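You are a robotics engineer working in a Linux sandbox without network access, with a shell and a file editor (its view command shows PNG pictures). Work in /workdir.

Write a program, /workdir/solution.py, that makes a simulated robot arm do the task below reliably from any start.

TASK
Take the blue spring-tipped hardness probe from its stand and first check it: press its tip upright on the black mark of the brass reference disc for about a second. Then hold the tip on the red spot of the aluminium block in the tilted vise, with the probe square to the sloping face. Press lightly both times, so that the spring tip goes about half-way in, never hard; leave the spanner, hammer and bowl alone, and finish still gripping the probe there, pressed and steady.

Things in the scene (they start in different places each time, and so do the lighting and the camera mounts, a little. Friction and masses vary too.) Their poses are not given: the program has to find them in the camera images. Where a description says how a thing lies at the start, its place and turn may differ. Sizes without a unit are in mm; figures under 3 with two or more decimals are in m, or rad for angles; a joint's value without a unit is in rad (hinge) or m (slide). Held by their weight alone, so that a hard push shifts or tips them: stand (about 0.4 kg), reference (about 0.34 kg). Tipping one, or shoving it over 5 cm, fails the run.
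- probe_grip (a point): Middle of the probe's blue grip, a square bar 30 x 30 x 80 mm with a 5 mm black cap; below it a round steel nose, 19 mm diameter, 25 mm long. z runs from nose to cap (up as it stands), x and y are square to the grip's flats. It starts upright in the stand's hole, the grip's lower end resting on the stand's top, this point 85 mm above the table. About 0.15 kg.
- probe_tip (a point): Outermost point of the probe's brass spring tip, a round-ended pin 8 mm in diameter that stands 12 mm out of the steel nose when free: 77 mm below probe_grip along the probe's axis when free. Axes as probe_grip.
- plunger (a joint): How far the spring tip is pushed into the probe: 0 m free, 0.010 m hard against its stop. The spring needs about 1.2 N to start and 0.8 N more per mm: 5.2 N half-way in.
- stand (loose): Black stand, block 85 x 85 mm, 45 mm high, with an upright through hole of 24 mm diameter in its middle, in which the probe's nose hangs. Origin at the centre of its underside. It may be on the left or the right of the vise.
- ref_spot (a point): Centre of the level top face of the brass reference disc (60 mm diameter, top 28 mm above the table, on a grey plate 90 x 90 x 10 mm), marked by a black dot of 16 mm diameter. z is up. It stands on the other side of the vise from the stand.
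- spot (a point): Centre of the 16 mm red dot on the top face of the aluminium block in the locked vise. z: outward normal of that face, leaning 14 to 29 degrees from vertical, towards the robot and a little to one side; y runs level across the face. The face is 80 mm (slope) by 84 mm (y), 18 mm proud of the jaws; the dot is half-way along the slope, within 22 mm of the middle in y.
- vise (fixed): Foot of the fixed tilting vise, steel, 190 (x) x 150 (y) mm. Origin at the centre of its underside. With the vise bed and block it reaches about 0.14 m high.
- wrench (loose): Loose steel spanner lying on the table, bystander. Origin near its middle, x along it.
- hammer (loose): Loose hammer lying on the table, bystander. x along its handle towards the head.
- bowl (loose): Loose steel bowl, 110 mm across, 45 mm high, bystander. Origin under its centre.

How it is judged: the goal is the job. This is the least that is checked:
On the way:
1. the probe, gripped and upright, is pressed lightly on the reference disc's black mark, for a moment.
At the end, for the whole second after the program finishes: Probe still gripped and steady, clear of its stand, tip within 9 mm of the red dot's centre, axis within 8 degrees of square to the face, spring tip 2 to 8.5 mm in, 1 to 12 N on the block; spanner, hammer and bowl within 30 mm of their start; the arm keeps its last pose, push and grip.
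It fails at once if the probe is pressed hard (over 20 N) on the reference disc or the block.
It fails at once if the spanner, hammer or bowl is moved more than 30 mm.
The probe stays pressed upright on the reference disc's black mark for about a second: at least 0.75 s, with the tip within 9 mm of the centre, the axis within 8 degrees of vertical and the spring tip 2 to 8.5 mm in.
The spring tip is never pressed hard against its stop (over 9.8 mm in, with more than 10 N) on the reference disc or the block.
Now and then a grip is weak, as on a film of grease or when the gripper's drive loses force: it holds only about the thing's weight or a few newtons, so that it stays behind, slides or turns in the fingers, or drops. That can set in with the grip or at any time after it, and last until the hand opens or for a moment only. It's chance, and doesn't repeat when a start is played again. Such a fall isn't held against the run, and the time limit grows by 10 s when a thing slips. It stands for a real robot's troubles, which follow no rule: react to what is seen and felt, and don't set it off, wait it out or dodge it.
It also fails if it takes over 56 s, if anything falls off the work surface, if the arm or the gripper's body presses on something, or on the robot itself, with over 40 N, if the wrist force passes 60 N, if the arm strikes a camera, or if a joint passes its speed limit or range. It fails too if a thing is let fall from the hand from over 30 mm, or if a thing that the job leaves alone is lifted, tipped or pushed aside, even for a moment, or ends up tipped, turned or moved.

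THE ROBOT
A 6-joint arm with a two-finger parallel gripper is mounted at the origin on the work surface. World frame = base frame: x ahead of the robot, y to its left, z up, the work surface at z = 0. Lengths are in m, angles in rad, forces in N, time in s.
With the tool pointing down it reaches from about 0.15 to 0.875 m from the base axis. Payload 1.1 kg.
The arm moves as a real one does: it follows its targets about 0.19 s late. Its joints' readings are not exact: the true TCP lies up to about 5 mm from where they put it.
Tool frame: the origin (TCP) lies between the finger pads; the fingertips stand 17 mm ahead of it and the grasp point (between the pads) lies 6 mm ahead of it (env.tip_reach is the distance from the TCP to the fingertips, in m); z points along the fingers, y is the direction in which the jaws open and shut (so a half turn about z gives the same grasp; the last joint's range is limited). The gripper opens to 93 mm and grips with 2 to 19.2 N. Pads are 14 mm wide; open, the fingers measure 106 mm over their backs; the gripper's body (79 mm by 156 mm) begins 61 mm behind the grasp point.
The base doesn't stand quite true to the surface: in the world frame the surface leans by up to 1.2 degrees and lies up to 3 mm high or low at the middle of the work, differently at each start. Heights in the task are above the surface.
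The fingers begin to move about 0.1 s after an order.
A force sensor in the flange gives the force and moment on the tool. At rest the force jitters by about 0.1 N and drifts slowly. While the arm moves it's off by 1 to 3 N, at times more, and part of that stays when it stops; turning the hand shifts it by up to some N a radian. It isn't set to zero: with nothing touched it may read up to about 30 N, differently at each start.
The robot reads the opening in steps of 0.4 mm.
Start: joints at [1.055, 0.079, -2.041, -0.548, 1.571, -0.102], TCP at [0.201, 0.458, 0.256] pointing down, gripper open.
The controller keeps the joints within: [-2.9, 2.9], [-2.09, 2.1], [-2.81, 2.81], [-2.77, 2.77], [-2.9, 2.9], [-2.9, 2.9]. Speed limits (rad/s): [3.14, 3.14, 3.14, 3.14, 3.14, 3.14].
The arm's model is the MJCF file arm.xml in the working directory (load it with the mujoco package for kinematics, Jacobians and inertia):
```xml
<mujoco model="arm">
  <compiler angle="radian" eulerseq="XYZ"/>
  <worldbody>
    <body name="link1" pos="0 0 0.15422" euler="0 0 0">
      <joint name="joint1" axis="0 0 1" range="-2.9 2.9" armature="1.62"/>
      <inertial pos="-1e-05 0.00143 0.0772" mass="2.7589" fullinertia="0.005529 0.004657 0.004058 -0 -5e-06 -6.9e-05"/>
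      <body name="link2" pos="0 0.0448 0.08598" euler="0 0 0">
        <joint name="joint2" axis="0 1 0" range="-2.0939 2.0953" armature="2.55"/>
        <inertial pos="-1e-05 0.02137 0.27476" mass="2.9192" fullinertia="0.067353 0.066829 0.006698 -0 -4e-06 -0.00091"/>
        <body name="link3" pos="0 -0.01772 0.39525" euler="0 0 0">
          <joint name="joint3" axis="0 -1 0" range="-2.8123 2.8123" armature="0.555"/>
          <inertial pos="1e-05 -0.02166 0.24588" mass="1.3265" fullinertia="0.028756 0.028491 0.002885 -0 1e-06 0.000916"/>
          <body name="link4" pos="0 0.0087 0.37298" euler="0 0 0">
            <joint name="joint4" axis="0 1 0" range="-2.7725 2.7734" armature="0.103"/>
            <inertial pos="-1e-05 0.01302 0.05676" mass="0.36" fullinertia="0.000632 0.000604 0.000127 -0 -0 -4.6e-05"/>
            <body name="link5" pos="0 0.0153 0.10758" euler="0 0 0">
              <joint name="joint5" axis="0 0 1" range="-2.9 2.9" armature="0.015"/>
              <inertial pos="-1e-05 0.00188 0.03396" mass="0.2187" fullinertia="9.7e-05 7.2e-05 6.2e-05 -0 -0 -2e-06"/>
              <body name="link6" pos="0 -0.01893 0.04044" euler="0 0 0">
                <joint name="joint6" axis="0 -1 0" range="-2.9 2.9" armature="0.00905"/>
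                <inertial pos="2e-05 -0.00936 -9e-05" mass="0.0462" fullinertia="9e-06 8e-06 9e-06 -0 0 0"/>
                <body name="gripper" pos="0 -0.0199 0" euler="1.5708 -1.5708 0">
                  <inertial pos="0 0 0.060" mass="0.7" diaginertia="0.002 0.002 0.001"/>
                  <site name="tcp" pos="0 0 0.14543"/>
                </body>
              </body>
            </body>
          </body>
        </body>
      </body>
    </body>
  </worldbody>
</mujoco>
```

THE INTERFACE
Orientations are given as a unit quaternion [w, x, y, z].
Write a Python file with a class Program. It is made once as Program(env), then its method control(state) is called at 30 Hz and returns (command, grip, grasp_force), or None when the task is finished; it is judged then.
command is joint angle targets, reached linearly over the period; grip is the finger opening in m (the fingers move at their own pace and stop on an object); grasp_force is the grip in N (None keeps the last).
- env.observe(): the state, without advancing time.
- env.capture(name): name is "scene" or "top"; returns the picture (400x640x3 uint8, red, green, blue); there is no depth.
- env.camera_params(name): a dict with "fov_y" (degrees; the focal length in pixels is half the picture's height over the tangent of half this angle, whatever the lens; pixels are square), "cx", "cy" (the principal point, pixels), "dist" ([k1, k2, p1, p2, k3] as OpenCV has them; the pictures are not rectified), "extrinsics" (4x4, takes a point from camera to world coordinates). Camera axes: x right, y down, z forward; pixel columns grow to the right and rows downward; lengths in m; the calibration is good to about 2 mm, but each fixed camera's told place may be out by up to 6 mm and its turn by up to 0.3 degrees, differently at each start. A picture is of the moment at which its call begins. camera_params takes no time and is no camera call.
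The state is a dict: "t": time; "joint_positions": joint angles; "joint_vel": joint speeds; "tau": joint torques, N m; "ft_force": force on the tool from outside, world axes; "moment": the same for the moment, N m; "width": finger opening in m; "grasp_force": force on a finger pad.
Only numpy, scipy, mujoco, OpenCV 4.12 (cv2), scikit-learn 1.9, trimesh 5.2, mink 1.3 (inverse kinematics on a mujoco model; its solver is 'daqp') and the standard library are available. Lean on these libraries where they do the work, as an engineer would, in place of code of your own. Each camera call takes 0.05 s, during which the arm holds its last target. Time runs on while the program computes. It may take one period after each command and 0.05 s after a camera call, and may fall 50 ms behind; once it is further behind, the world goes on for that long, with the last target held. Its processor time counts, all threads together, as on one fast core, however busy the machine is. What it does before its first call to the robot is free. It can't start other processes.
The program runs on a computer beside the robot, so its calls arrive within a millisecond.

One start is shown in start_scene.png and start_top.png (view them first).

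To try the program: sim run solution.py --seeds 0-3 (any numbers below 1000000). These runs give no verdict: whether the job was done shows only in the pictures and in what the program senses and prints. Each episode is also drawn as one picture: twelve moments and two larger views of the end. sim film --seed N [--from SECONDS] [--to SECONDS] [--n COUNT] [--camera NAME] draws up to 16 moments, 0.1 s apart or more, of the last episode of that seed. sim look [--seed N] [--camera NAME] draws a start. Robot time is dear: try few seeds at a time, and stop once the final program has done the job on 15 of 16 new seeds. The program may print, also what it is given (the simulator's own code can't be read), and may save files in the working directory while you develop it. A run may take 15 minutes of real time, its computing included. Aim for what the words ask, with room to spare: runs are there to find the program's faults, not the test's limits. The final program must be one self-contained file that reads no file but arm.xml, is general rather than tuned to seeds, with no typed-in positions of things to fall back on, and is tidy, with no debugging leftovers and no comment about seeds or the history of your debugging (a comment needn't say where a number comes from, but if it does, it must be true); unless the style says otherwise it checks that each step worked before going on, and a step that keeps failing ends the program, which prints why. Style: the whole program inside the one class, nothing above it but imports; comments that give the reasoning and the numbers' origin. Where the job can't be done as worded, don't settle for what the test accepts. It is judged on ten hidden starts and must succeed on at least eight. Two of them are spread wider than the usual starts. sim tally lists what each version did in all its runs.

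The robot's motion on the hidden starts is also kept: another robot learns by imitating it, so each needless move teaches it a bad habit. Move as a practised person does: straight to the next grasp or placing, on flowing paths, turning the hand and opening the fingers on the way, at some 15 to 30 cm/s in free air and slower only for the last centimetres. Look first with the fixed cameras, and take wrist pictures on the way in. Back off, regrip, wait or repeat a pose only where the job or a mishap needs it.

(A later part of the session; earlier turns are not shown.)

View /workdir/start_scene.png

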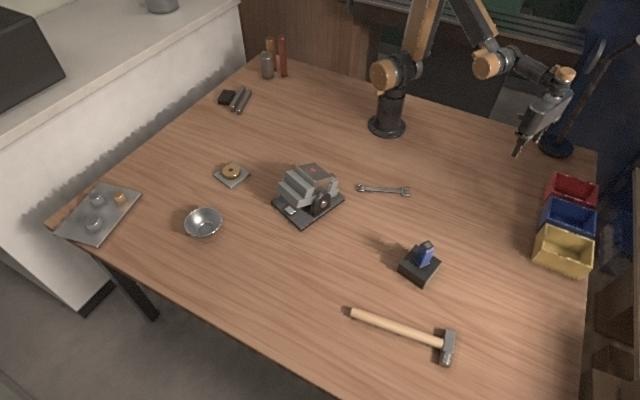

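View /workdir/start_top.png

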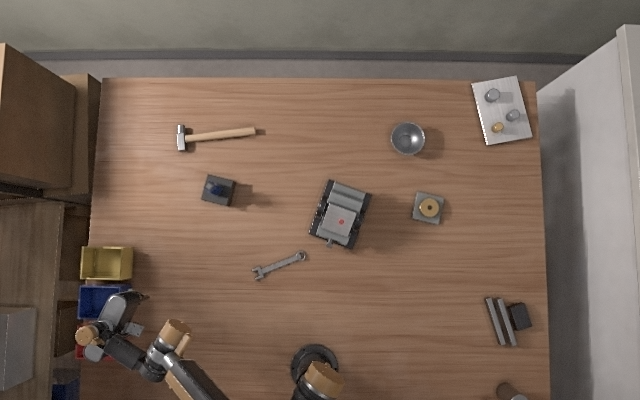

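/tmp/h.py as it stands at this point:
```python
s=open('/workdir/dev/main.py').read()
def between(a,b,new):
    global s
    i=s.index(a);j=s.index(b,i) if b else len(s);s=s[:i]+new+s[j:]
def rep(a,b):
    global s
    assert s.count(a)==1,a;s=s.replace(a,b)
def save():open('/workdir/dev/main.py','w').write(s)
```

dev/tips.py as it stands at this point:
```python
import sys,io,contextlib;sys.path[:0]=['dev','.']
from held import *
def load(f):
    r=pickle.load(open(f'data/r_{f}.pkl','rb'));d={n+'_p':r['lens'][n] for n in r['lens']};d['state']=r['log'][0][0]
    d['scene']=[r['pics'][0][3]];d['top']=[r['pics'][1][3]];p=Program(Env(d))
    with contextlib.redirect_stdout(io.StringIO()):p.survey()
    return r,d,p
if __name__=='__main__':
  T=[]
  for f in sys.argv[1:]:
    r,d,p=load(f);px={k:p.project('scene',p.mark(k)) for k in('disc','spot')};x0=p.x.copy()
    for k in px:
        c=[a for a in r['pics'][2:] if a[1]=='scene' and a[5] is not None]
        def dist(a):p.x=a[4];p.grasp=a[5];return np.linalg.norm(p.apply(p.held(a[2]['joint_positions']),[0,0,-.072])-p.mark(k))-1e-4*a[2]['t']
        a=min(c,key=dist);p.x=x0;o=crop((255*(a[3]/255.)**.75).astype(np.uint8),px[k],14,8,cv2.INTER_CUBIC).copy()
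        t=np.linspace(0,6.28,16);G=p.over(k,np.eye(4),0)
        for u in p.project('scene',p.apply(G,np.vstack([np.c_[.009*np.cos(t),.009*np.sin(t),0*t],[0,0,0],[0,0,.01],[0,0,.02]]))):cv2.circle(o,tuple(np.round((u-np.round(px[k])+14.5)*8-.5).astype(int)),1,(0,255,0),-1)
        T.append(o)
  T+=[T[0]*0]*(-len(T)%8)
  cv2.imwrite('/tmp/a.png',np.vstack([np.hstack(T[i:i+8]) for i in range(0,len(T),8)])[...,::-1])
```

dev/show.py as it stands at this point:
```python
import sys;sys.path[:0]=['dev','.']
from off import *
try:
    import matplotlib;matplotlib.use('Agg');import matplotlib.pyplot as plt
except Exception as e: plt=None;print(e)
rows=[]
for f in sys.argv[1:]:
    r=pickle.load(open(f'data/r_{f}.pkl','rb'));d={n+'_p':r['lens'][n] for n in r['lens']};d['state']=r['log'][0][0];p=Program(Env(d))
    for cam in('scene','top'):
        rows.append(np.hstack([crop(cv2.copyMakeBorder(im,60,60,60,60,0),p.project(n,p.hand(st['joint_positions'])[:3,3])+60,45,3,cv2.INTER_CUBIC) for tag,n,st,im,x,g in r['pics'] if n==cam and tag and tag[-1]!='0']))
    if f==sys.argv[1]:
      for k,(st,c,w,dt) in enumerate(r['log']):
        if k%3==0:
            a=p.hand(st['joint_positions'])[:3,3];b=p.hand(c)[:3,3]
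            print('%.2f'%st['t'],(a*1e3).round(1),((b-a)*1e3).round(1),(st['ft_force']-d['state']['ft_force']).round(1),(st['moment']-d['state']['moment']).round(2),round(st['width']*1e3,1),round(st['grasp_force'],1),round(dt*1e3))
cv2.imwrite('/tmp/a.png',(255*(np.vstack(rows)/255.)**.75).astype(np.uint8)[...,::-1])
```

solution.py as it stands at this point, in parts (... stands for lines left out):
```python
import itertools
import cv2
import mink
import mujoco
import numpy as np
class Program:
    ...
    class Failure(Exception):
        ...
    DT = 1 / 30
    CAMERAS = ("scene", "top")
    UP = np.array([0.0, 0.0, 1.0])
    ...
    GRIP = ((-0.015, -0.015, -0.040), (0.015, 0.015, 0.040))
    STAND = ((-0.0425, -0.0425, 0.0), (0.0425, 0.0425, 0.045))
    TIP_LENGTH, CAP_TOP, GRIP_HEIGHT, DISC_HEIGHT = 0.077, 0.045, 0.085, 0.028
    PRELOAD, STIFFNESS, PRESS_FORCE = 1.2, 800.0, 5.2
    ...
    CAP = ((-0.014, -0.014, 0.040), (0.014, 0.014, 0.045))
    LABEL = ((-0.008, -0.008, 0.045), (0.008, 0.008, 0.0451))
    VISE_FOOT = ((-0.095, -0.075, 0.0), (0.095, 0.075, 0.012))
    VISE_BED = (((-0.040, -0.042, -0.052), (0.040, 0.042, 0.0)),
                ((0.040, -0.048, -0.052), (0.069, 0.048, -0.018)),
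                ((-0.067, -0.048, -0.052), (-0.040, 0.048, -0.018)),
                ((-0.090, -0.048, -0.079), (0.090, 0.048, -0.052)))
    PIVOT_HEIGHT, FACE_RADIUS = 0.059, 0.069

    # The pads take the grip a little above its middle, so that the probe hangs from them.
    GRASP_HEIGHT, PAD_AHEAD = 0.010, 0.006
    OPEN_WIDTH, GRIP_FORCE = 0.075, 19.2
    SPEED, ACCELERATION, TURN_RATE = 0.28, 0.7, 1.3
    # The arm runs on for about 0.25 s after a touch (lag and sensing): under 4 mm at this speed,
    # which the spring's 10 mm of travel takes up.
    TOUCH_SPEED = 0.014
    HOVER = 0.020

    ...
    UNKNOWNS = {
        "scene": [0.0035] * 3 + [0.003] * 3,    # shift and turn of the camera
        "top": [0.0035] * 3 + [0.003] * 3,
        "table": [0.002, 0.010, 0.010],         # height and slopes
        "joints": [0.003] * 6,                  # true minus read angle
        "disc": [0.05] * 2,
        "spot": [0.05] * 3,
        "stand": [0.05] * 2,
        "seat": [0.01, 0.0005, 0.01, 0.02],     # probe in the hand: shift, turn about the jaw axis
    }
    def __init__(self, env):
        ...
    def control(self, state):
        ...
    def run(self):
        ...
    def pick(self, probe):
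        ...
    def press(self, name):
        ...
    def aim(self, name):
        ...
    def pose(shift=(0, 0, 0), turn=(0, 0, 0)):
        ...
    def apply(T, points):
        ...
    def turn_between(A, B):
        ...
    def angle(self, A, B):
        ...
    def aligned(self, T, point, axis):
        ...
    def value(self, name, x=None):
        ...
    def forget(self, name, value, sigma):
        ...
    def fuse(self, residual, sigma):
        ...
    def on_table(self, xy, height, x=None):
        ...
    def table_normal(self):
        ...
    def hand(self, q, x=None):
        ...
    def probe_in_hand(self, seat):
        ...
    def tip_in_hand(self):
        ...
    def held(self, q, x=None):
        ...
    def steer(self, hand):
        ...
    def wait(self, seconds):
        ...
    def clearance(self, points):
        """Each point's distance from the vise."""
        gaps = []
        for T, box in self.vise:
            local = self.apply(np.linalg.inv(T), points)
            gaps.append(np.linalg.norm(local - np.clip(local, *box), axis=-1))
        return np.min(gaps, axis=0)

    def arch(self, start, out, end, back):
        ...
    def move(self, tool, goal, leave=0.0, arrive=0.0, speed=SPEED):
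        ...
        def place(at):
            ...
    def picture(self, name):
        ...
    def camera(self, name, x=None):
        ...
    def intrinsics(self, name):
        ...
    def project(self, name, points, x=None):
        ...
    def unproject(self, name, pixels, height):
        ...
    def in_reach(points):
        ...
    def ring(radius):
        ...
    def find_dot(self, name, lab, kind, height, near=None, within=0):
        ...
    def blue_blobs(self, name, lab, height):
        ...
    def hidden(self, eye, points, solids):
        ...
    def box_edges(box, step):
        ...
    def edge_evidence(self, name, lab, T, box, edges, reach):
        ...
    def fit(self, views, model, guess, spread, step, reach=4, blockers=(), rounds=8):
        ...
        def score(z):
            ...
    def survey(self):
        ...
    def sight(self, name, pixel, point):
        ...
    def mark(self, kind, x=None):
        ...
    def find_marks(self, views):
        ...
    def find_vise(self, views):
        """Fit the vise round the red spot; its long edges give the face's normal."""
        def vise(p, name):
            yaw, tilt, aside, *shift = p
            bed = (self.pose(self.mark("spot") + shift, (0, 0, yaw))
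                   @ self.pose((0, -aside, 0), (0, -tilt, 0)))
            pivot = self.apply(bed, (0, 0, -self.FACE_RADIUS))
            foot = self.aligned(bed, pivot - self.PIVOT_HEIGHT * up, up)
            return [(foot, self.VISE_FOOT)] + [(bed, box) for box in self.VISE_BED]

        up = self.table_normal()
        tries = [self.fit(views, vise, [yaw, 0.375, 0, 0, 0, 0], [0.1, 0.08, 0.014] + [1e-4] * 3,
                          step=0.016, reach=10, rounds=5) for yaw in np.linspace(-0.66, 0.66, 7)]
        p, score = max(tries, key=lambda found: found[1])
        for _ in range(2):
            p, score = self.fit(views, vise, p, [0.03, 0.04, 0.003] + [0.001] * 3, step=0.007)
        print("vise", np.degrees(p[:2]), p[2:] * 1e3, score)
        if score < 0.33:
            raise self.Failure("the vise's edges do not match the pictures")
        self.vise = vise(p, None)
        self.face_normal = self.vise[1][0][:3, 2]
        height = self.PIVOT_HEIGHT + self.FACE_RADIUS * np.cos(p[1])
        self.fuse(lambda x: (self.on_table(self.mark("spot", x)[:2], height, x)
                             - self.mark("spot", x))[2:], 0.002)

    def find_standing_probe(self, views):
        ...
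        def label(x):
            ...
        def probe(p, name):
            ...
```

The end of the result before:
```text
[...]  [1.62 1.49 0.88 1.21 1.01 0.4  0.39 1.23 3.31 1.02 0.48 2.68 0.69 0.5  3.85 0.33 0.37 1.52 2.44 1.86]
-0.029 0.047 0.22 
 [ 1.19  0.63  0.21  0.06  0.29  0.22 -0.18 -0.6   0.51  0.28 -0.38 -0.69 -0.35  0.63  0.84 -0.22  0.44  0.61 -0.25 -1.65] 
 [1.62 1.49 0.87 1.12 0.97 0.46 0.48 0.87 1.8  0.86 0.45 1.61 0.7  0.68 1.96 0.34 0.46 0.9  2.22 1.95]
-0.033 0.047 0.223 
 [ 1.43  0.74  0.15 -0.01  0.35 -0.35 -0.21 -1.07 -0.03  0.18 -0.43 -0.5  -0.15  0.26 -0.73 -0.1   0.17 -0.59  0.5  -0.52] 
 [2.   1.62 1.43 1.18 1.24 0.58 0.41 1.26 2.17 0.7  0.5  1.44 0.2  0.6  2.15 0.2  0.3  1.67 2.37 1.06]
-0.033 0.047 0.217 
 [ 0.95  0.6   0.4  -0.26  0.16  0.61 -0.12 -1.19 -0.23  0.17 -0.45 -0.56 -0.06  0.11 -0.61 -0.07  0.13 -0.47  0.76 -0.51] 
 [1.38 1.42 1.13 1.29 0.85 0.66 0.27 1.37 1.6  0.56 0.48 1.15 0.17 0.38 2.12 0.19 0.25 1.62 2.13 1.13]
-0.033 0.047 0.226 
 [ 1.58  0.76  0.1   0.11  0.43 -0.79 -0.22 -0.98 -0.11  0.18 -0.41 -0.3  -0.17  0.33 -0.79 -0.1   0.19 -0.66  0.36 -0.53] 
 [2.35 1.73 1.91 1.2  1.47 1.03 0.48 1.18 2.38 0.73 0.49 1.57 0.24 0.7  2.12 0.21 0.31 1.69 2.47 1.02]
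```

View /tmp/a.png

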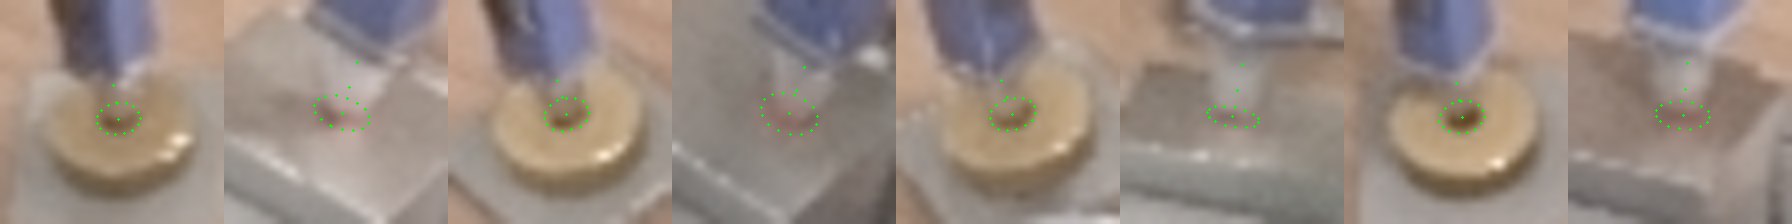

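```bash
cd /workdir; cat > /tmp/ed.py <<'E'
from h import *
rep("-0.033), (0.0143","-0.031), (0.0143");rep("(-0.220, -0.206)","(-0.218, -0.204)");rep("expected) > 2.0","expected) > 2.5");rep("scores.max() > 0.22","scores.max() > 0.2")
save()
E
python /tmp/ed.py; cat > dev/fault.txt <<'E'

_Logged = Program
class Program(_Logged):
    t_grip=None; over=False
    def control(s, st):
        kind,when=PLAN[int(abs(s.lens['top']['extrinsics'][0][3])*1e9)%10**7]
        if s.t_grip is None and s.holding: s.t_grip=st['t']
        on=s.t_grip is not None and not s.over and st['t']>=s.t_grip+when
        if on and st['grasp_force']>.5: st=dict(st,grasp_force=19.2)
        out=super().control(st)
        if out is None or not on: return out
        q,w,f=out; age=st['t']-s.t_grip-when
        if w>.04: s.over=True; return out
        if kind=='weak': f=2.0
        if kind=='drop' and age<.35: w=.033
        if kind=='stay' and age<.75: w=.032
        if kind=='slide' and age<.09: w=.0303
        return q,w,f
E
mk(){ (cat dev/main.py dev/wrap.txt; echo "PLAN=$1"; cat dev/fault.txt) > dev/faulty.py; }
mk "{9135576:('weak',2.5),1111876:('stay',0),7145778:('drop',1.2),699480:('slide',1.5)}"; sim run dev/faulty.py --seeds 0-3
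```

```text
seed 0: stopped at 4.18 s: the program stopped with an error, or used up its computing time (4.18 s, 0.2 s of it while the program computed)
  peaks (forces smoothed over 0.04 s; joint_speed as a share of its limit): {'wrist_N': 2.47, 'joint_speed': 0.24}
  printed:
    Traceback (most recent call last):
      File "/workdir/dev/faulty.py", line 1045, in control
        out=super().control(st)
      File "/workdir/dev/faulty.py", line 1030, in control
        t=time.process_time(); out=super().control(st); s.log.append((st,s.command.copy(),s.width,time.process_time()-t))
                                   ~~~~~~~~~~~~~~~^^^^
      File "/workdir/dev/faulty.py", line 108, in control
        next(self.job)
        ~~~~^^^^^^^^^^
      File "/workdir/dev/faulty.py", line 127, in run
        yield from self.press(marks[0])
      File "/workdir/dev/faulty.py", line 227, in press
        yield from self.carry(kind)
      File "/workdir/dev/faulty.py", line 203, in carry
        yield from self.move(tip, goal, rise * (start[:3, 2] if start[2, 2] > 0.8 else self.UP),
      File "/workdir/dev/faulty.py", line 513, in move
        start, end = self.hand(self.command) @ tool, goal()
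                                                     ~~~~^^
      File "/workdir/dev/faulty.py", line 198, in goal
        return self.over(kind, facing, self.HOVER) @ np.linalg.inv(self.tip_in_hand()) @ tip
               ~~~~~~~~~^^^^^^^^^^^^^^^^^^^^^^^^^^
    TypeError: 'bool' object is not callable
    vise [-19.0718609   23.83380135] [18.45524347  0.81291917 -0.36089402 -0.63103589] 0.45869049430268
    probe [45. 42.] [0.0007 0.002 ] 0.008
    hand [1.85 1.15] 0.45
seed 1: stopped at 4.33 s: the program stopped with an error, or used up its computing time (4.33 s, 0.22 s of it while the program computed)
  peaks (forces smoothed over 0.04 s; joint_speed as a share of its limit): {'wrist_N': 1.45, 'joint_speed': 0.22}
  printed:
    Traceback (most recent call last):
      File "/workdir/dev/faulty.py", line 1045, in control
        out=super().control(st)
      File "/workdir/dev/faulty.py", line 1030, in control
        t=time.process_time(); out=super().control(st); s.log.append((st,s.command.copy(),s.width,time.process_time()-t))
                                   ~~~~~~~~~~~~~~~^^^^
      File "/workdir/dev/faulty.py", line 108, in control
        next(self.job)
        ~~~~^^^^^^^^^^
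      File "/workdir/dev/faulty.py", line 127, in run
        yield from self.press(marks[0])
      File "/workdir/dev/faulty.py", line 227, in press
        yield from self.carry(kind)
      File "/workdir/dev/faulty.py", line 203, in carry
        yield from self.move(tip, goal, rise * (start[:3, 2] if start[2, 2] > 0.8 else self.UP),
      File "/workdir/dev/faulty.py", line 513, in move
        start, end = self.hand(self.command) @ tool, goal()
                                                     ~~~~^^
      File "/workdir/dev/faulty.py", line 198, in goal
        return self.over(kind, facing, self.HOVER) @ np.linalg.inv(self.tip_in_hand()) @ tip
               ~~~~~~~~~^^^^^^^^^^^^^^^^^^^^^^^^^^
    TypeError: 'bool' object is not callable
    vise [18.18916235 19.31354077] [-4.26314552 -0.93778884 -0.41679262 -0.6233663 ] 0.550745830260539
    probe [29. 39.] [0.001 0.001] 0.007
    hand [1.3 2. ] 0.42
seed 2: stopped at 4.73 s: the program stopped with an error, or used up its computing time (4.73 s, 0.22 s of it while the program computed)
  peaks (forces smoothed over 0.04 s; joint_speed as a share of its limit): {'wrist_N': 1.59, 'joint_speed': 0.33}
  printed:
    Traceback (most recent call last):
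      File "/workdir/dev/faulty.py", line 1045, in control
        out=super().control(st)
      File "/workdir/dev/faulty.py", line 1030, in control
        t=time.process_time(); out=super().control(st); s.log.append((st,s.command.copy(),s.width,time.process_time()-t))
                                   ~~~~~~~~~~~~~~~^^^^
      File "/workdir/dev/faulty.py", line 108, in control
        next(self.job)
        ~~~~^^^^^^^^^^
      File "/workdir/dev/faulty.py", line 127, in run
        yield from self.press(marks[0])
      File "/workdir/dev/faulty.py", line 227, in press
        yield from self.carry(kind)
      File "/workdir/dev/faulty.py", line 203, in carry
        yield from self.move(tip, goal, rise * (start[:3, 2] if start[2, 2] > 0.8 else self.UP),
      File "/workdir/dev/faulty.py", line 513, in move
        start, end = self.hand(self.command) @ tool, goal()
                                                     ~~~~^^
      File "/workdir/dev/faulty.py", line 198, in goal
        return self.over(kind, facing, self.HOVER) @ np.linalg.inv(self.tip_in_hand()) @ tip
               ~~~~~~~~~^^^^^^^^^^^^^^^^^^^^^^^^^^
    TypeError: 'bool' object is not callable
    vise [-16.46288733  21.77777264] [ 9.5950093   0.4323583   0.0547956  -1.37981452] 0.5605055798615444
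    probe [-2.  3.] [0.0017 0.0081] 0.006
    hand [0.  1.6] 0.41
seed 3: stopped at 3.07 s: the program stopped with an error, or used up its computing time (3.07 s, 0.22 s of it while the program computed)
  peaks (forces smoothed over 0.04 s; joint_speed as a share of its limit): {'wrist_N': 2.13, 'joint_speed': 0.24}
  printed:
    Traceback (most recent call last):
      File "/workdir/dev/faulty.py", line 1045, in control
        out=super().control(st)
      File "/workdir/dev/faulty.py", line 1030, in control
        t=time.process_time(); out=super().control(st); s.log.append((st,s.command.copy(),s.width,time.process_time()-t))
                                   ~~~~~~~~~~~~~~~^^^^
      File "/workdir/dev/faulty.py", line 108, in control
        next(self.job)
        ~~~~^^^^^^^^^^
      File "/workdir/dev/faulty.py", line 127, in run
        yield from self.press(marks[0])
      File "/workdir/dev/faulty.py", line 227, in press
        yield from self.carry(kind)
      File "/workdir/dev/faulty.py", line 203, in carry
        yield from self.move(tip, goal, rise * (start[:3, 2] if start[2, 2] > 0.8 else self.UP),
      File "/workdir/dev/faulty.py", line 513, in move
        start, end = self.hand(self.command) @ tool, goal()
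                                                     ~~~~^^
      File "/workdir/dev/faulty.py", line 198, in goal
        return self.over(kind, facing, self.HOVER) @ np.linalg.inv(self.tip_in_hand()) @ tip
               ~~~~~~~~~^^^^^^^^^^^^^^^^^^^^^^^^^^
    TypeError: 'bool' object is not callable
    vise [ 3.09054751 15.53822436] [-2.83532661  0.60749528  0.00490268 -0.8469944 ] 0.556116317604281
    probe [-11. -11.] [-0.0029  0.0028] 0.016
    hand [ 2.3 -1. ] 0.33
seed 0 drawn, picture: /workdir/pics/film_23_0.png
seed 1 drawn, picture: /workdir/pics/film_23_1.png
seed 2 drawn, picture: /workdir/pics/film_23_2.png
seed 3 drawn, picture: /workdir/pics/film_23_3.png
4 run
```

```bash
cd /workdir; sed -i 's/\bover=False/ended=False/; s/s\.over\b/s.ended/g' dev/fault.txt; wc -l dev/main.py; grep -o "def [a-z_]*(self" dev/main.py | sort | uniq -d
cat > dev/mk.sh <<'E'
(cat dev/main.py dev/wrap.txt; echo "PLAN=$1"; cat dev/fault.txt) > dev/faulty.py; sim run dev/faulty.py --seeds $2 | grep -v '^    vise'
E
sh dev/mk.sh "{9135576:('weak',2.5),1111876:('stay',0),7145778:('drop',1.2),699480:('slide',1.5)}" 0-3
```

```text
1010 dev/main.py
seed 0: ran (14.65 s, 0.2 s of it while the program computed)
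  peaks (forces smoothed over 0.04 s; joint_speed as a share of its limit): {'wrist_N': 3.72, 'joint_speed': 0.24}
  printed:
    probe [45. 42.] [0.0007 0.002 ] 0.008
    hand [1.85 1.15] 0.45
    held [0.01 0.11] -1.0 0.022 [ 0.2 -0.   0.7  0. ]
    hand [ 0.3  -0.85] 0.35
    held [ 0.55 -0.35] -0.2 0.033 [ 0.3 -0.   0.5 -2.2]
    held [ 0.56 -0.58] 0.5 0.035 [ 0.4 -0.1  0.1 -2.6]
    On the disc: 5.0 N, 0.3 mm and 0.0 degrees off.
    held [0.05 0.21] 0.9 0.026 [ 0.3 -0.1 -0.1 -1.9]
    hand [-0.15  1.  ] 0.43
    held [ 0.06 -0.08] -0.4 0.026 [ 0.4 -0.1  0.7 -0.4]
    held [0.03 0.34] 0.6 0.044 [ 0.4 -0.1  0.6 -1. ]
    On the spot: 4.9 N, 0.4 mm and 0.1 degrees off.
    FILE data/r_9135576.pkl
seed 1: ran (27.9 s, 0.2 s of it while the program computed)
  peaks (forces smoothed over 0.04 s; joint_speed as a share of its limit): {'wrist_N': 5.69, 'joint_speed': 0.34}
  printed:
    probe [29. 39.] [0.001 0.001] 0.007
    hand [1.3 2. ] 0.43
    At 5.3 s the probe left the fingers.
    probe [-42. -48.] [ 0.0022 -0.0007] 0.009
    hand [ 0.15 -0.15] 0.41
    held [-0.17 -1.62] -1.5 0.02 [ 0.1 -0.   0.6  0. ]
    hand [-0.55 -0.7 ] 0.33
    held [-0.05 -0.88] 0.0 0.024 [-1.6 -0.   0.4 -3.3]
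    held [-0.47 -0.35] 0.4 0.024 [-2.1 -0.   0.1 -3.4]
    On the disc: 5.2 N, 0.1 mm and 0.0 degrees off.
    held [-0.62  0.03] -3.2 0.022 [-2.3 -0.   0.3 -2.6]
    hand [-0.45  0.  ] 0.38
    held [-0.25  0.14] -2.3 0.019 [-2.9 -0.   0.4 -7.6]
    At 16.5 s the probe slid in the fingers under the press.
    held [ 0.17 -0.18] -1.3 0.014 [ -3.    0.    0.6 -10.8]
    hand [-0.85  0.15] 0.4
    held [ 0.31 -0.72] 0.1 0.018 [ -3.2   0.    0.2 -12.5]
    probe [-28. -25.] [0.0007 0.0011] 0.024
    held [-0.22 -0.45] -0.6 0.014 [-0.3  0.  -1.1 -0. ]
    hand [-0.15  0.3 ] 0.36
    held [-0.63  0.23] -0.5 0.019 [-0.5 -0.  -1.2 -1.4]
    held [-0.33  0.02] -0.3 0.02 [-1.   0.  -1.  -2.2]
    On the spot: 5.0 N, 0.5 mm and 0.1 degrees off.
    FILE data/r_1111876.pkl
seed 2: stopped at 10.79 s: the arm or the gripper's body pressed on something with over 40 N (gripper body/arm wrist3 on bed_c3) (10.79 s, 0.28 s of it while the program computed)
  peaks (forces smoothed over 0.04 s; joint_speed as a share of its limit): {'wrist_N': 46.92, 'joint_speed': 0.43}
  printed:
    probe [-2.  3.] [0.0017 0.0081] 0.006
    hand [0.  1.6] 0.41
    At 6.5 s the probe left the fingers.
    fallen [ 0.55803371 -0.00115674  0.024     ] [(array([-2.329,  0.005,  0.006]), np.float64(0.009)), (array([ 0.818, -0.006, -0.005]), np.float64(0.007))]
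    hand [ 0.15 -1.85] 0.36
seed 3: ran (15.0 s, 0.22 s of it while the program computed)
  peaks (forces smoothed over 0.04 s; joint_speed as a share of its limit): {'wrist_N': 3.73, 'joint_speed': 0.24}
  printed:
    probe [-11. -11.] [-0.0029  0.0028] 0.016
    hand [ 2.3 -1. ] 0.33
    held [ 0.7  -0.98] 0.8 0.022 [ 0.3 -0.   0.6  0. ]
    hand [0.7 0. ] 0.35
    held [ 0.16 -0.34] 0.3 0.022 [ 1.5 -0.1  0.4  1.7]
    held [ 0.09 -0.51] -0.2 0.028 [ 1.6 -0.1  0.3  2.4]
    On the disc: 4.9 N, 0.3 mm and 0.1 degrees off.
    held [0.32 0.1 ] 1.0 0.016 [ 1.7 -0.1 -0.   2.1]
    hand [0.3 0.3] 0.45
    held [0.16 0.19] 0.7 0.031 [ 2.  -0.1 -0.   3.6]
    held [ 0.21 -0.02] -0.3 0.012 [ 2.1 -0.1  0.1  4.6]
    On the spot: 4.9 N, 0.5 mm and 0.1 degrees off.
    FILE data/r_699480.pkl
seed 0 drawn, picture: /workdir/pics/film_27_0.png
seed 1 drawn, picture: /workdir/pics/film_27_1.png
seed 2 drawn, picture: /workdir/pics/film_27_2.png
seed 3 drawn, picture: /workdir/pics/film_27_3.png
4 run
```

```bash
cd /workdir; cat > dev/log.py <<'E'
import sys;sys.path[:0]=['dev','.']
from tips import *
r,d,p=load(sys.argv[1]);a0,b0,n=map(float,sys.argv[2:5])
for k,(st,c,w,dt) in enumerate(r['log']):
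    if k%n==0 and a0<st['t']<b0:
        a=p.hand(st['joint_positions'])[:3,3];b=p.hand(c)[:3,3]
        print('%.2f'%st['t'],(a*1e3).round(1),((b-a)*1e3).round(1),(st['ft_force']-d['state']['ft_force']).round(1),round(st['width']*1e3,1),round(st['grasp_force'],1),round(dt*1e3))
E
python dev/log.py 1111876 14.6 23.5 4; sim film --seed 2 --from 5.8 --to 10.7 --n 9
```

View /workdir/pics/film_27_2.png

```text
14.65 [561.6 224.4 226.6] [  0.6 -61.6  14.7] [-1.2 -1.3 -1.8] 29.9 18.9 3
14.78 [562.4 187.4 236. ] [  0.9 -61.   11.9] [-0.3 -1.2 -2. ] 29.9 18.9 3
14.92 [563.3 150.7 243.7] [  2.2 -60.6   8.9] [-1.   0.2 -1.5] 29.9 18.9 1
15.10 [565.5 102.7 251.1] [  3.7 -48.6   3.1] [-1.6 -1.9 -0.6] 29.9 18.9 2
15.23 [567.7  74.6 253.5] [  7.8 -51.5  -2.7] [-1.8  1.  -1.8] 29.9 18.9 2
15.37 [572.4  43.9 254.3] [ 10.1 -33.8 -16.6] [-0.4 -1.1 -0.2] 29.9 18.9 0
15.50 [578.1  21.7 246.8] [  8.1 -10.6 -20.2] [-0.3 -0.5 -1. ] 29.9 18.9 1
15.73 [584.7  12.9 227.7] [ 2.3 -1.5 -3.6] [-0.9  1.  -1.7] 29.9 18.9 3
15.87 [586.3  12.3 225.5] [ 1.3 -0.7 -3.2] [-1.4 -0.1 -0.9] 29.9 18.9 4
16.00 [587.1  12.1 223.9] [ 1.  -0.2 -3.3] [-1.3 -0.2 -0.7] 29.9 18.9 2
16.13 [587.7  12.  221.9] [ 1.   0.1 -3.1] [-1.5  0.  -0.9] 29.9 18.9 2
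16.27 [588.3  12.  220. ] [ 1.   0.3 -3. ] [-1.3  0.7 -0.7] 29.9 18.9 1
16.40 [588.9  11.9 218.2] [ 0.9  0.5 -2.9] [-0.9 -0.1 -0.8] 29.9 18.9 2
16.53 [589.5  11.8 216.4] [ 0.6  0.7 -1.8] [-1.1  0.7 -0.9] 29.9 18.9 11
16.67 [589.9  11.8 215. ] [-2.6 -0.2  8.2] [-1.1  0.4 -1. ] 29.9 18.9 0
16.80 [588.7  11.9 217.4] [-8.9 -9.4 23. ] [-0.8  0.3 -1.8] 29.9 18.9 1
16.93 [584.5   7.9 230.9] [-14.1 -33.6  17.6] [-0.   1.3 -0.4] 29.9 18.9 0
17.07 [576.8 -10.  243.1] [-12.3 -48.6   3. ] [-1.7  1.3 -1.2] 29.9 18.9 1
17.20 [569.5 -38.4 246.1] [ -8.  -52.5  -8.3] [-0.7  1.6 -1.8] 29.9 18.9 2
17.33 [564.9 -69.8 243.3] [ -5.4 -53.1 -18.6] [-0.5  0.3 -2.3] 29.9 18.9 0
17.52 [ 561.5 -111.7  230.2] [ -3.7 -41.8 -24.1] [ 1.7  1.7 -1.4] 29.9 18.9 1
17.65 [ 560.  -136.1  218.1] [ -4.4 -40.6 -35.8] [ 0.6  1.2 -1. ] 29.9 18.9 3
17.78 [ 558.2 -160.9  198.9] [ -3.4 -21.7 -37.3] [ 2.2  1.9 -0.9] 29.9 18.9 1
17.92 [ 556.3 -175.7  177.1] [ -1.5  -6.9 -24.5] [ 2.3  2.1 -2.1] 29.9 18.9 3
18.15 [ 555.3 -181.5  155.8] [-0.5 -1.1 -5.6] [ 2.2  1.9 -1.8] 29.9 18.9 0
18.28 [ 555.5 -182.2  153. ] [ -0.4  -0.7 -11.9] [ 2.1  2.1 -0.5] 29.9 18.9 3
18.42 [ 555.4 -182.6  146.8] [-0.3 -0.3 -8. ] [ 1.6  1.8 -1.5] 29.9 18.9 0
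18.55 [ 555.  -182.8  141. ] [ 0.1 -0.2 -4.1] [ 1.6  2.1 -1.4] 29.9 18.9 3
18.68 [ 555.1 -183.   138.5] [-0.   0.  -3.4] [ 2.3  1.8 -1.2] 29.9 18.9 1
18.82 [ 555.1 -183.1  136.5] [-0.1  0.1 -3.3] [ 1.8  1.7 -1.7] 29.9 18.9 3
18.95 [ 555.1 -183.   134.5] [-0.1  0.  -3.2] [ 2.4  1.7 -1.8] 29.9 18.9 2
19.08 [ 555.1 -183.   132.6] [-0.   0.  -3.1] [ 2.   1.5 -1.4] 29.9 18.9 1
19.22 [ 555.  -183.   130.7] [-0.   0.  -3.1] [ 2.   1.5 -1.3] 29.9 18.9 0
19.35 [ 555.  -183.   128.8] [-0.   0.  -3.1] [ 2.1  2.2 -1.7] 29.9 18.9 2
19.48 [ 555.  -183.   126.9] [-0.   0.  -3.1] [ 2.   1.1 -1.8] 29.9 18.9 2
19.62 [ 555. -183.  125.] [-0.  0. -3.] [ 1.5  1.9 -1.4] 29.9 18.9 0
19.75 [ 555.  -183.   123.2] [-0.  0. -3.] [ 1.4  1.4 -1.5] 29.9 18.9 0
19.88 [ 555.  -183.   121.3] [-0.  0. -3.] [ 2.   1.6 -1.7] 29.9 18.9 3
20.02 [ 555.  -183.   119.4] [-0.  0. -3.] [ 1.7  1.9 -1.6] 29.9 18.9 2
20.15 [ 555.  -183.   117.5] [-0.  0. -3.] [ 1.4  1.9 -1.7] 29.9 18.9 2
20.28 [ 554.9 -183.   115.7] [ 0.  0. -3.] [ 1.3  2.  -1.7] 29.9 18.9 0
20.42 [ 554.9 -183.   113.8] [ 0. -0. -3.] [ 2.1  2.4 -2. ] 29.9 18.9 1
20.55 [ 554.9 -183.   111.9] [ 0.  0. -3.] [ 1.8  1.7 -1.4] 29.9 18.9 3
20.68 [ 554.9 -183.   110. ] [ 0. -0. -3.] [ 1.4  1.5 -0.7] 29.9 18.9 2
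20.82 [ 554.9 -183.   108.2] [ 0. -0. -3.] [ 1.3  1.4 -1.2] 29.9 18.9 2
20.95 [ 554.9 -183.   106.3] [ 0.1  0.  -3. ] [ 1.1  1.6 -1.6] 29.9 18.9 2
21.08 [ 554.8 -183.   104.4] [ 0.1  0.  -3. ] [ 1.   1.7 -1.3] 29.9 18.9 2
21.22 [ 554.8 -183.   102.5] [ 0.1  0.  -3. ] [ 1.4  1.7 -1.2] 29.9 18.9 2
21.35 [ 555.  -183.   100.9] [-0.   0.1 -2.2] [-0.9  2.9  2.4] 29.9 19.0 0
21.48 [ 555.5 -183.2  100.4] [-0.6  0.2 -1.8] [ 1.   2.4 -0.3] 33.4 0.0 0
21.62 [ 555.3 -183.1   99.1] [-0.4  0.1 -0.4] [1.8 2.2 0.5] 63.7 0.0 0
21.75 [ 555.2 -183.1   98.9] [-0.3  0.1 -0.2] [2.1 2.  0.6] 69.7 0.0 0
21.93 [ 555.  -183.    98.7] [-0.1 -1.3  0.7] [1.9 2.2 0.2] 70.1 0.0 0
22.07 [ 554.9 -183.4   98.7] [-0.  -2.5  1.7] [2.8 2.3 0.5] 70.1 0.0 0
22.20 [ 554.5 -184.8   98.9] [ 0.3 -1.1  1.5] [1.9 1.9 0.6] 70.1 0.0 0
22.33 [ 554.3 -185.4   98.9] [ 0.5 -0.5  1.5] [1.9 2.2 0.5] 42.4 0.0 0
22.47 [ 554.3 -185.6   99.1] [ 0.5 -0.3  1.3] [ 1.8  2.4 -1.2] 29.9 19.1 0
22.60 [ 554.4 -185.7   99.6] [ 0.5 -0.2  7. ] [ 1.7  2.7 -1.3] 29.9 19.1 5
22.73 [ 553.8 -185.4  102.3] [ 1.1 -0.5 23. ] [ 1.9  1.4 -2.7] 29.9 19.1 1
22.87 [ 554.1 -185.6  114.6] [ 1.2  1.6 40.4] [ 2.4  2.1 -2.5] 29.9 19.1 1
23.00 [ 554.7 -185.5  137.7] [ 2.3 21.5 46.4] [ 1.8  2.  -1.4] 29.9 19.1 0
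23.13 [ 556.4 -175.9  166.5] [ 1.7 39.8 40.9] [ 0.9  1.3 -3.4] 29.9 19.1 1
23.27 [ 558.6 -154.2  193.5] [ 0.4 47.9 32.4] [ 1.5  2.1 -1.9] 29.9 19.1 0
23.40 [ 559.5 -126.5  214.9] [ 1.1 51.1 25.5] [ 0.8  0.9 -0.9] 29.9 19.1 3
picture: /workdir/pics/part_0_2.png
```

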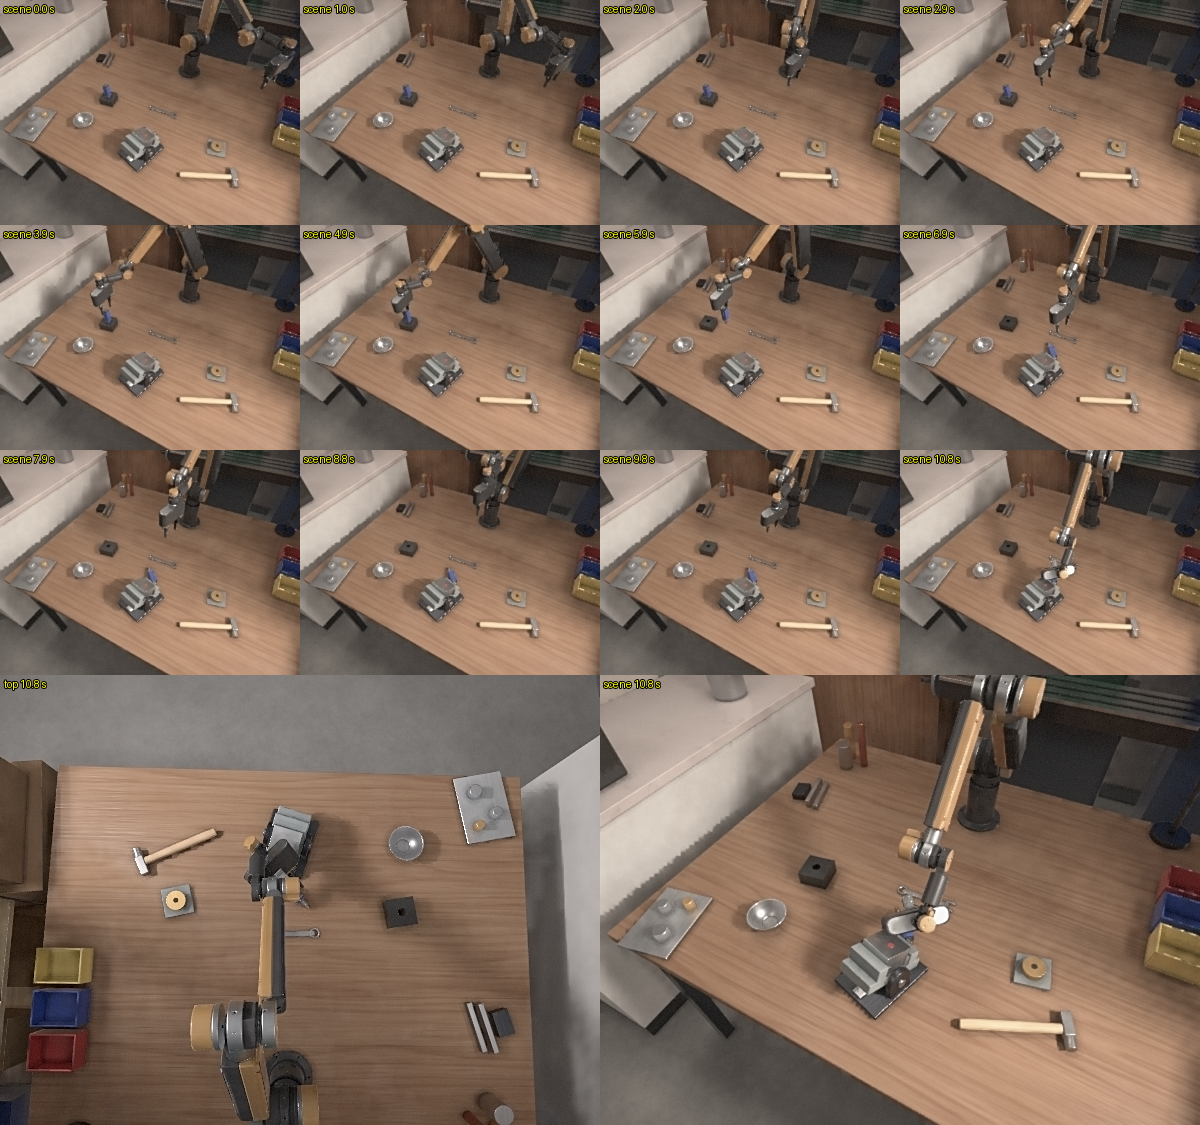

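```bash
cd /workdir; cat > /tmp/ed.py <<'E'
from h import *
between("            # The sensor's offset changes with each fast move","    def hold(",'''            # The sensor's offset changes with each fast move and takes some 0.2 s to settle after
            # it. So the zero is taken while creeping, from readings too old to hold the touch,
            # and a touch is 2 N over it (1 mm of the spring), or 3.5 N while it is still unsure.
            sure = count > 17
            zero = np.median(readings[5:-8][-18:] if sure else readings[:6])
            if min(readings[-2:]) - zero > (2.0 if sure else 3.5) or height < lowest:
                return height, zero

''')
between('''        if np.linalg.norm((goal() - self.hand''','''        self.holding = True
''','''        if np.linalg.norm((goal() - self.hand(self.command))[:2, 3]) < 0.02:
            yield from self.move(pads, goal)
        else:
            # For a fallen probe the hand must finish turning while it is still above the vise.
            drop = 0.05 if standing else 0.15
            yield from self.move(pads, goal, arrive=drop * self.UP, glance=self.look_at_hand)
        yield from self.settle()
        yield from self.close()
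''')
rep('''    def choose_grasp(''','''    def close(self):
        """Close on the 30 mm grip. A drive that gives too little force gets a fresh start."""
        for _ in range(3):
            self.width = 0.0
            for _ in range(24):
                yield from self.wait(self.DT)
                if self.state["grasp_force"] > 0.8 * self.GRIP_FORCE and self.state["width"] < 0.031:
                    break
            yield from self.wait(0.1)
            if abs(self.state["width"] - 0.030) > 0.003:
                raise self.Mishap("the fingers did not close on the grip's flats")
            if self.state["grasp_force"] > 0.5 * self.GRIP_FORCE:
                return
            print(f"At {self.state['t']:.1f} s the fingers closed too weakly.")
            self.width = 0.052
            yield from self.wait(0.4)
        raise self.Failure("the gripper keeps closing too weakly")

    def choose_grasp(''')
between('''        """Of the probe's four like''',"    def carry(",'''        """Of the probe's four like poses, the one to grip, and its pose in the hand. A standing
        probe is taken from above. A fallen one is taken at 45 degrees from the cap's end, or at
        up to 70 if the vise is in the way; the hand then leans by as much when it presses."""
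        pads, options = self.pose((0, 0, self.PAD_AHEAD)), []
        now = self.hand(self.command)
        leans = [0] if standing else np.radians([45, -45, 58, -58, 70, -70])
        for k, lean in itertools.product(range(4), leans):
            like = probe @ self.pose(turn=(0, 0, k * np.pi / 2))
            grasp = (pads @ self.pose(turn=(0, np.pi + lean, 0))
                     @ self.pose((0, 0, -self.GRASP_HEIGHT * standing)))
            hand = like @ np.linalg.inv(grasp)
            if hand[2, 2] < -0.55:
                options.append((self.angle(now, hand) + 20 * abs(lean), like, grasp, hand))
        for _, like, grasp, hand in sorted(options, key=lambda option: option[0]):
            way_down = (self.pose(height * self.UP) @ hand for height in (0.0, 0.04, 0.08))
            if standing or all(self.room(T) > 0.005 for T in way_down):
                return like, grasp
        raise self.Failure("the probe lies where the hand cannot get at it")

''')
between('''        slant = np.copysign''',"    def over(",'''        slant = np.copysign(np.clip(abs(bearing), np.radians(50), np.radians(65)), bearing)
        options = [T @ self.pose(turn=(0, 0, bearing - side * slant)) for side in (1, -1)]
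        # The nearer of the two sides, unless a leaning hand would be cramped there.
        untip = np.linalg.inv(self.tip_in_hand())
        return max(options, key=lambda tip: min(self.room(tip @ untip), 0.02))

''')
rep('''    def arch(''','''    def room(self, hand):
        """The least gap between the vise and the open hand or the wrist, in a given pose, and
        between the wrist and the table. The wrist's links count as balls of 40 mm radius."""
        fingers = itertools.product((-0.008, 0.008), (-0.033, 0.033), (-0.03, 0.017))
        body = itertools.product((-0.021, 0.021), np.linspace(-0.078, 0.078, 7), (-0.055, -0.12))
        bracket = itertools.product([-0.06], (-0.02, 0.02), (-0.08, -0.13))
        gap = self.clearance(self.apply(hand, [*fingers, *body, *bracket])).min()
        self.hand(self.posture(hand))
        wrist = self.data.xanchor[3:]
        return min(gap, self.clearance(wrist).min() - 0.04, wrist[:, 2].min() - 0.04)

    def arch(''')
rep('''        self.vise = vise(p, None)
        self.face_normal = self.vise[1][0][:3, 2]
''','''        self.vise = vise(p, None)
        foot, bed = self.vise[0][0], self.vise[1][0]
        self.obstacles = self.vise + [(foot, self.VISE_CHEEKS), (bed, self.VISE_SCREW)]
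        self.face_normal = bed[:3, 2]
''')
rep("        for T, box in self.vise:","        for T, box in self.obstacles:")
rep('''    PIVOT_HEIGHT, FACE_RADIUS = 0.059, 0.069
''','''    PIVOT_HEIGHT, FACE_RADIUS = 0.059, 0.069
    # Rough bounds of the vise's round cheeks and its screw, only for keeping clear of them.
    VISE_CHEEKS = ((-0.042, -0.072, 0.0), (0.042, 0.072, 0.098))
    VISE_SCREW = ((-0.115, -0.014, -0.050), (-0.067, 0.014, -0.020))
''')
rep('''        yield from self.wait(0.5)
        probe = self.find_in_stand()
        if probe is not None:
            return probe
        # Draw the hand up and in, so that the top camera sees past it to the whole table.
        now = self.hand(self.command)
''','''        yield from self.wait(0.5)
        now = self.hand(self.command)
        if now[2, 3] < 0.19:
            # At 0.2 m the fingertips are clear of the vise, and of the view to a standing probe.
            now[2, 3] = 0.2
            yield from self.move(np.eye(4), lambda: now)
            yield from self.settle()
        probe = self.find_in_stand()
        if probe is not None:
            return probe
        # Draw the hand in, so that the top camera sees past it to the whole table.
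''')
rep("lambda: aside, max(0.005, 0.18 - now[2, 3]) * self.UP)","lambda: aside)")
rep('''        outside = (draw(near).sum(axis=(0, 1)) < 0.5) & (blue < 7)
''','''        inside = draw(near).sum(axis=(0, 1))
        if near[2, 2] < 0.5 and not hand:
            # Which end of a fallen probe is its nose shows only if both ends are compared.
            inside += draw(near @ self.pose((0, 0, 0.016), (np.pi, 0, 0))).sum(axis=(0, 1))
        outside = (inside < 0.5) & (blue < 7)
''')
rep("[self.NOSE[0], self.BLUE[1]] * self.UP","[(0, 0, -0.065), (0, 0, 0.065)]")
save()
E
python /tmp/ed.py; cat > dev/fallen.py <<'E'
import sys;sys.path[:0]=['dev','.']
from tips import *
rows=[]
for f in sys.argv[1:]:
    r,d,p=load(f);P=r['pics']
    for a,b in zip(P[2:],P[3:]):
        if (a[1],b[1])==('scene','top') and p.hand(b[2]['joint_positions'])[0,3]<.3:
            d['scene']=[a[3]];d['top']=[b[3]];p.x=a[4];p.command=a[2]['joint_positions'];t=time.time();T=p.find_fallen_probe();print(time.time()-t)
            rows.append(np.hstack([overlay(p,n,d[n][0],T,r=30,k=6) for n in p.CAMERAS]))
            try:print(np.degrees(np.arccos(-p.choose_grasp(T,False)[1][2,2])))
            except Exception as e:print(repr(e))
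cv2.imwrite('/tmp/a.png',np.vstack(rows)[...,::-1])
E
python dev/fallen.py 7145778; sed -i "s/age<.09: w=.0303/age<.12: w=.032/" dev/fault.txt; sh dev/mk.sh "{699480:('slide',1.2),7646662:('drop',2.0),2543281:('drop',.9),6752393:('drop',1.1)}" 3-6
```

```bash
cd /workdir; python dev/fallen.py 7646662 2543281 6752393
```

View /tmp/a.png

```text
seed 3: ran (27.03 s, 0.3 s of it while the program computed)
  peaks (forces smoothed over 0.04 s; joint_speed as a share of its limit): {'wrist_N': 3.69, 'joint_speed': 0.47}
  printed:
    probe [-11. -11.] [-0.0029  0.0028] 0.016
    hand [ 2.3  -1.15] 0.33
    At 4.6 s the probe left the fingers.
    fallen [ 0.4924494 -0.0918495  0.021    ] [(array([-1.985,  0.004,  0.007]), np.float64(0.008)), (array([ 1.153, -0.002, -0.006]), np.float64(0.019))]
    hand [0.   1.55] 0.29
    held [-0.23 -1.54] -2.8 0.025 [-0.4 -0.   0.5  0. ]
    hand [-0.7  0.7] 0.38
    held [-1.13  0.41] 3.6 0.029 [ -0.6  -0.1  -1.4 -40.6]
    held [-0.34 -0.12] 2.9 0.035 [ -2.6  -0.1  -0.6 -12. ]
    On the disc: 5.0 N, 0.6 mm and 0.9 degrees off.
    held [0.25 1.35] 1.2 0.014 [-4.6 -0.  -0.6  3.8]
    hand [0.15 0.85] 0.39
    held [-0.16 -0.26] 2.1 0.03 [-2.8 -0.   0.9  9.4]
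    held [ 0.21 -0.08] 0.7 0.028 [-2.9 -0.   0.8 16.4]
    On the spot: 4.9 N, 0.2 mm and 0.1 degrees off.
    FILE data/r_699480.pkl
seed 4: ran (25.13 s, 0.38 s of it while the program computed)
  peaks (forces smoothed over 0.04 s; joint_speed as a share of its limit): {'wrist_N': 3.64, 'joint_speed': 0.59}
  printed:
    probe [-8. -2.] [-0.0021  0.0008] 0.006
    hand [0.3 2.7] 0.4
    held [ 0.66 29.56] -7.9 0.062 [ 0.4 -0.   0.6  0. ]
    At 7.1 s the probe is seen to have shifted in the fingers.
    At 7.5 s the probe left the fingers.
    fallen [0.57112181 0.14737101 0.03      ] [(array([-1.914,  0.002,  0.006]), np.float64(0.028)), (array([ 1.227, -0.003, -0.008]), np.float64(0.018))]
    hand [-0.6  0. ] 0.28
    held [ 0.27 -2.53] 0.2 0.099 [ 0.4 -0.   0.5  0. ]
    At 15.5 s the probe is seen to have shifted in the fingers.
    hand [ 1.7  -0.15] 0.31
    held [-0.82  0.02] 6.5 0.039 [ 2.8 -0.  -8.8  3.5]
    At 16.1 s the probe is seen to have shifted in the fingers.
    held [ 0.06 -0.2 ] -0.4 0.057 [  1.5  -0.   -9.1 117.6]
    On the disc: 5.0 N, 0.3 mm and 0.2 degrees off.
    held [-0.18  1.14] 0.3 0.032 [ 4.300e+00  1.000e-01 -1.060e+01  1.134e+02]
    hand [0.45 1.  ] 0.32
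    held [0.   0.71] 0.3 0.024 [ 3.400e+00  1.000e-01 -8.800e+00  1.148e+02]
    held [-0.03  0.33] -1.1 0.025 [ 3.200e+00  1.000e-01 -8.200e+00  1.158e+02]
    On the spot: 5.0 N, 0.5 mm and 0.2 degrees off.
    FILE data/r_7646662.pkl
seed 5: ran (25.21 s, 0.28 s of it while the program computed)
  peaks (forces smoothed over 0.04 s; joint_speed as a share of its limit): {'wrist_N': 4.11, 'joint_speed': 0.45}
  printed:
    probe [31. 35.] [-0.0046  0.0052] 0.008
    hand [1.7 0.7] 0.42
    At 5.8 s the probe left the fingers.
    fallen [ 0.50094942 -0.0574896   0.021     ] [(array([-1.958,  0.004,  0.006]), np.float64(0.017)), (array([ 1.178, -0.002, -0.007]), np.float64(0.014))]
    hand [ 0.15 -0.7 ] 0.37
    held [ 0.73 -1.51] 1.0 0.017 [ 0.4 -0.   0.5  0. ]
    hand [2.55 3.  ] 0.28
    held [ 0.13 -0.38] -1.4 0.046 [ 2.5  0.1 -2.3 14.3]
    held [-0.03 -0.32] 0.8 0.052 [ 3.3  0.1 -2.7  3.2]
    On the disc: 5.0 N, 0.5 mm and 0.2 degrees off.
    held [-0.21  0.4 ] 0.1 0.032 [ 7.1 -0.1 -3.4  6.9]
    hand [2.55 1.7 ] 0.21
    held [-0.03  0.64] 0.1 0.03 [ 6.5 -0.2 -3.4  7. ]
    held [-0.13  0.34] 0.1 0.031 [ 6.  -0.2 -3.3  7.2]
    On the spot: 5.2 N, 0.2 mm and 0.1 degrees off.
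    FILE data/r_2543281.pkl
seed 6: ran (26.42 s, 0.33 s of it while the program computed)
  peaks (forces smoothed over 0.04 s; joint_speed as a share of its limit): {'wrist_N': 4.09, 'joint_speed': 0.51}
  printed:
    probe [-2. -0.] [-0.001  -0.0042] 0.009
    hand [ 1.3  -0.55] 0.2
    At 4.3 s the probe left the fingers.
    fallen [0.42904289 0.11968191 0.027     ] [(array([ 1.14 , -0.004, -0.006]), np.float64(0.022)), (array([4.279e+00, 2.000e-03, 7.000e-03]), np.float64(0.007))]
    hand [1.15 1.  ] 0.3
    held [ 0.93 -2.2 ] -0.2 0.031 [-0.4 -0.   0.4  0. ]
    hand [-1.7  1. ] 0.38
    held [-0.58  0.36] 1.5 0.038 [-0.2 -0.1 -3.7 -3.3]
    held [-0.35  0.05] 1.6 0.042 [-1.  -0.1 -3.1  8.4]
    On the disc: 5.1 N, 2.4 mm and 1.4 degrees off.
    held [-0.27  2.25] -1.5 0.019 [-1.1 -0.1 -2.9 17.1]
    hand [-0.7   0.85] 0.33
    held [-0.04  0.11] -1.0 0.057 [ 1.6 -0.1 -0.8 10.9]
    held [ 0.18 -0.26] -2.5 0.05 [ 1.6 -0.1 -0.7  7.5]
    On the spot: 5.0 N, 0.7 mm and 0.4 degrees off.
    FILE data/r_6752393.pkl
seed 3 drawn, picture: /workdir/pics/film_31_3.png
seed 4 drawn, picture: /workdir/pics/film_31_4.png
seed 5 drawn, picture: /workdir/pics/film_31_5.png
seed 6 drawn, picture: /workdir/pics/film_31_6.png
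4 run
Traceback (most recent call last):
  File "/workdir/dev/fallen.py", line 12, in <module>
    cv2.imwrite('/tmp/a.png',np.vstack(rows)[...,::-1])
                             ~~~~~~~~~^^^^^^
ValueError: need at least one array to concatenate
```

```text
fallen [0.5711 0.1474 0.03  ] [(array([-1.914,  0.002,  0.006]), np.float64(0.028)), (array([ 1.227, -0.003, -0.008]), np.float64(0.018))]
0.24178743362426758
45.00000000000001
fallen [ 0.5009 -0.0575  0.021 ] [(array([-1.958,  0.004,  0.006]), np.float64(0.017)), (array([ 1.178, -0.002, -0.007]), np.float64(0.014))]
0.21134424209594727
70.0
fallen [0.429  0.1197 0.027 ] [(array([ 1.14 , -0.004, -0.006]), np.float64(0.022)), (array([4.279, 0.002, 0.007]), np.float64(0.007))]
0.20330810546875
44.999999999999986
```

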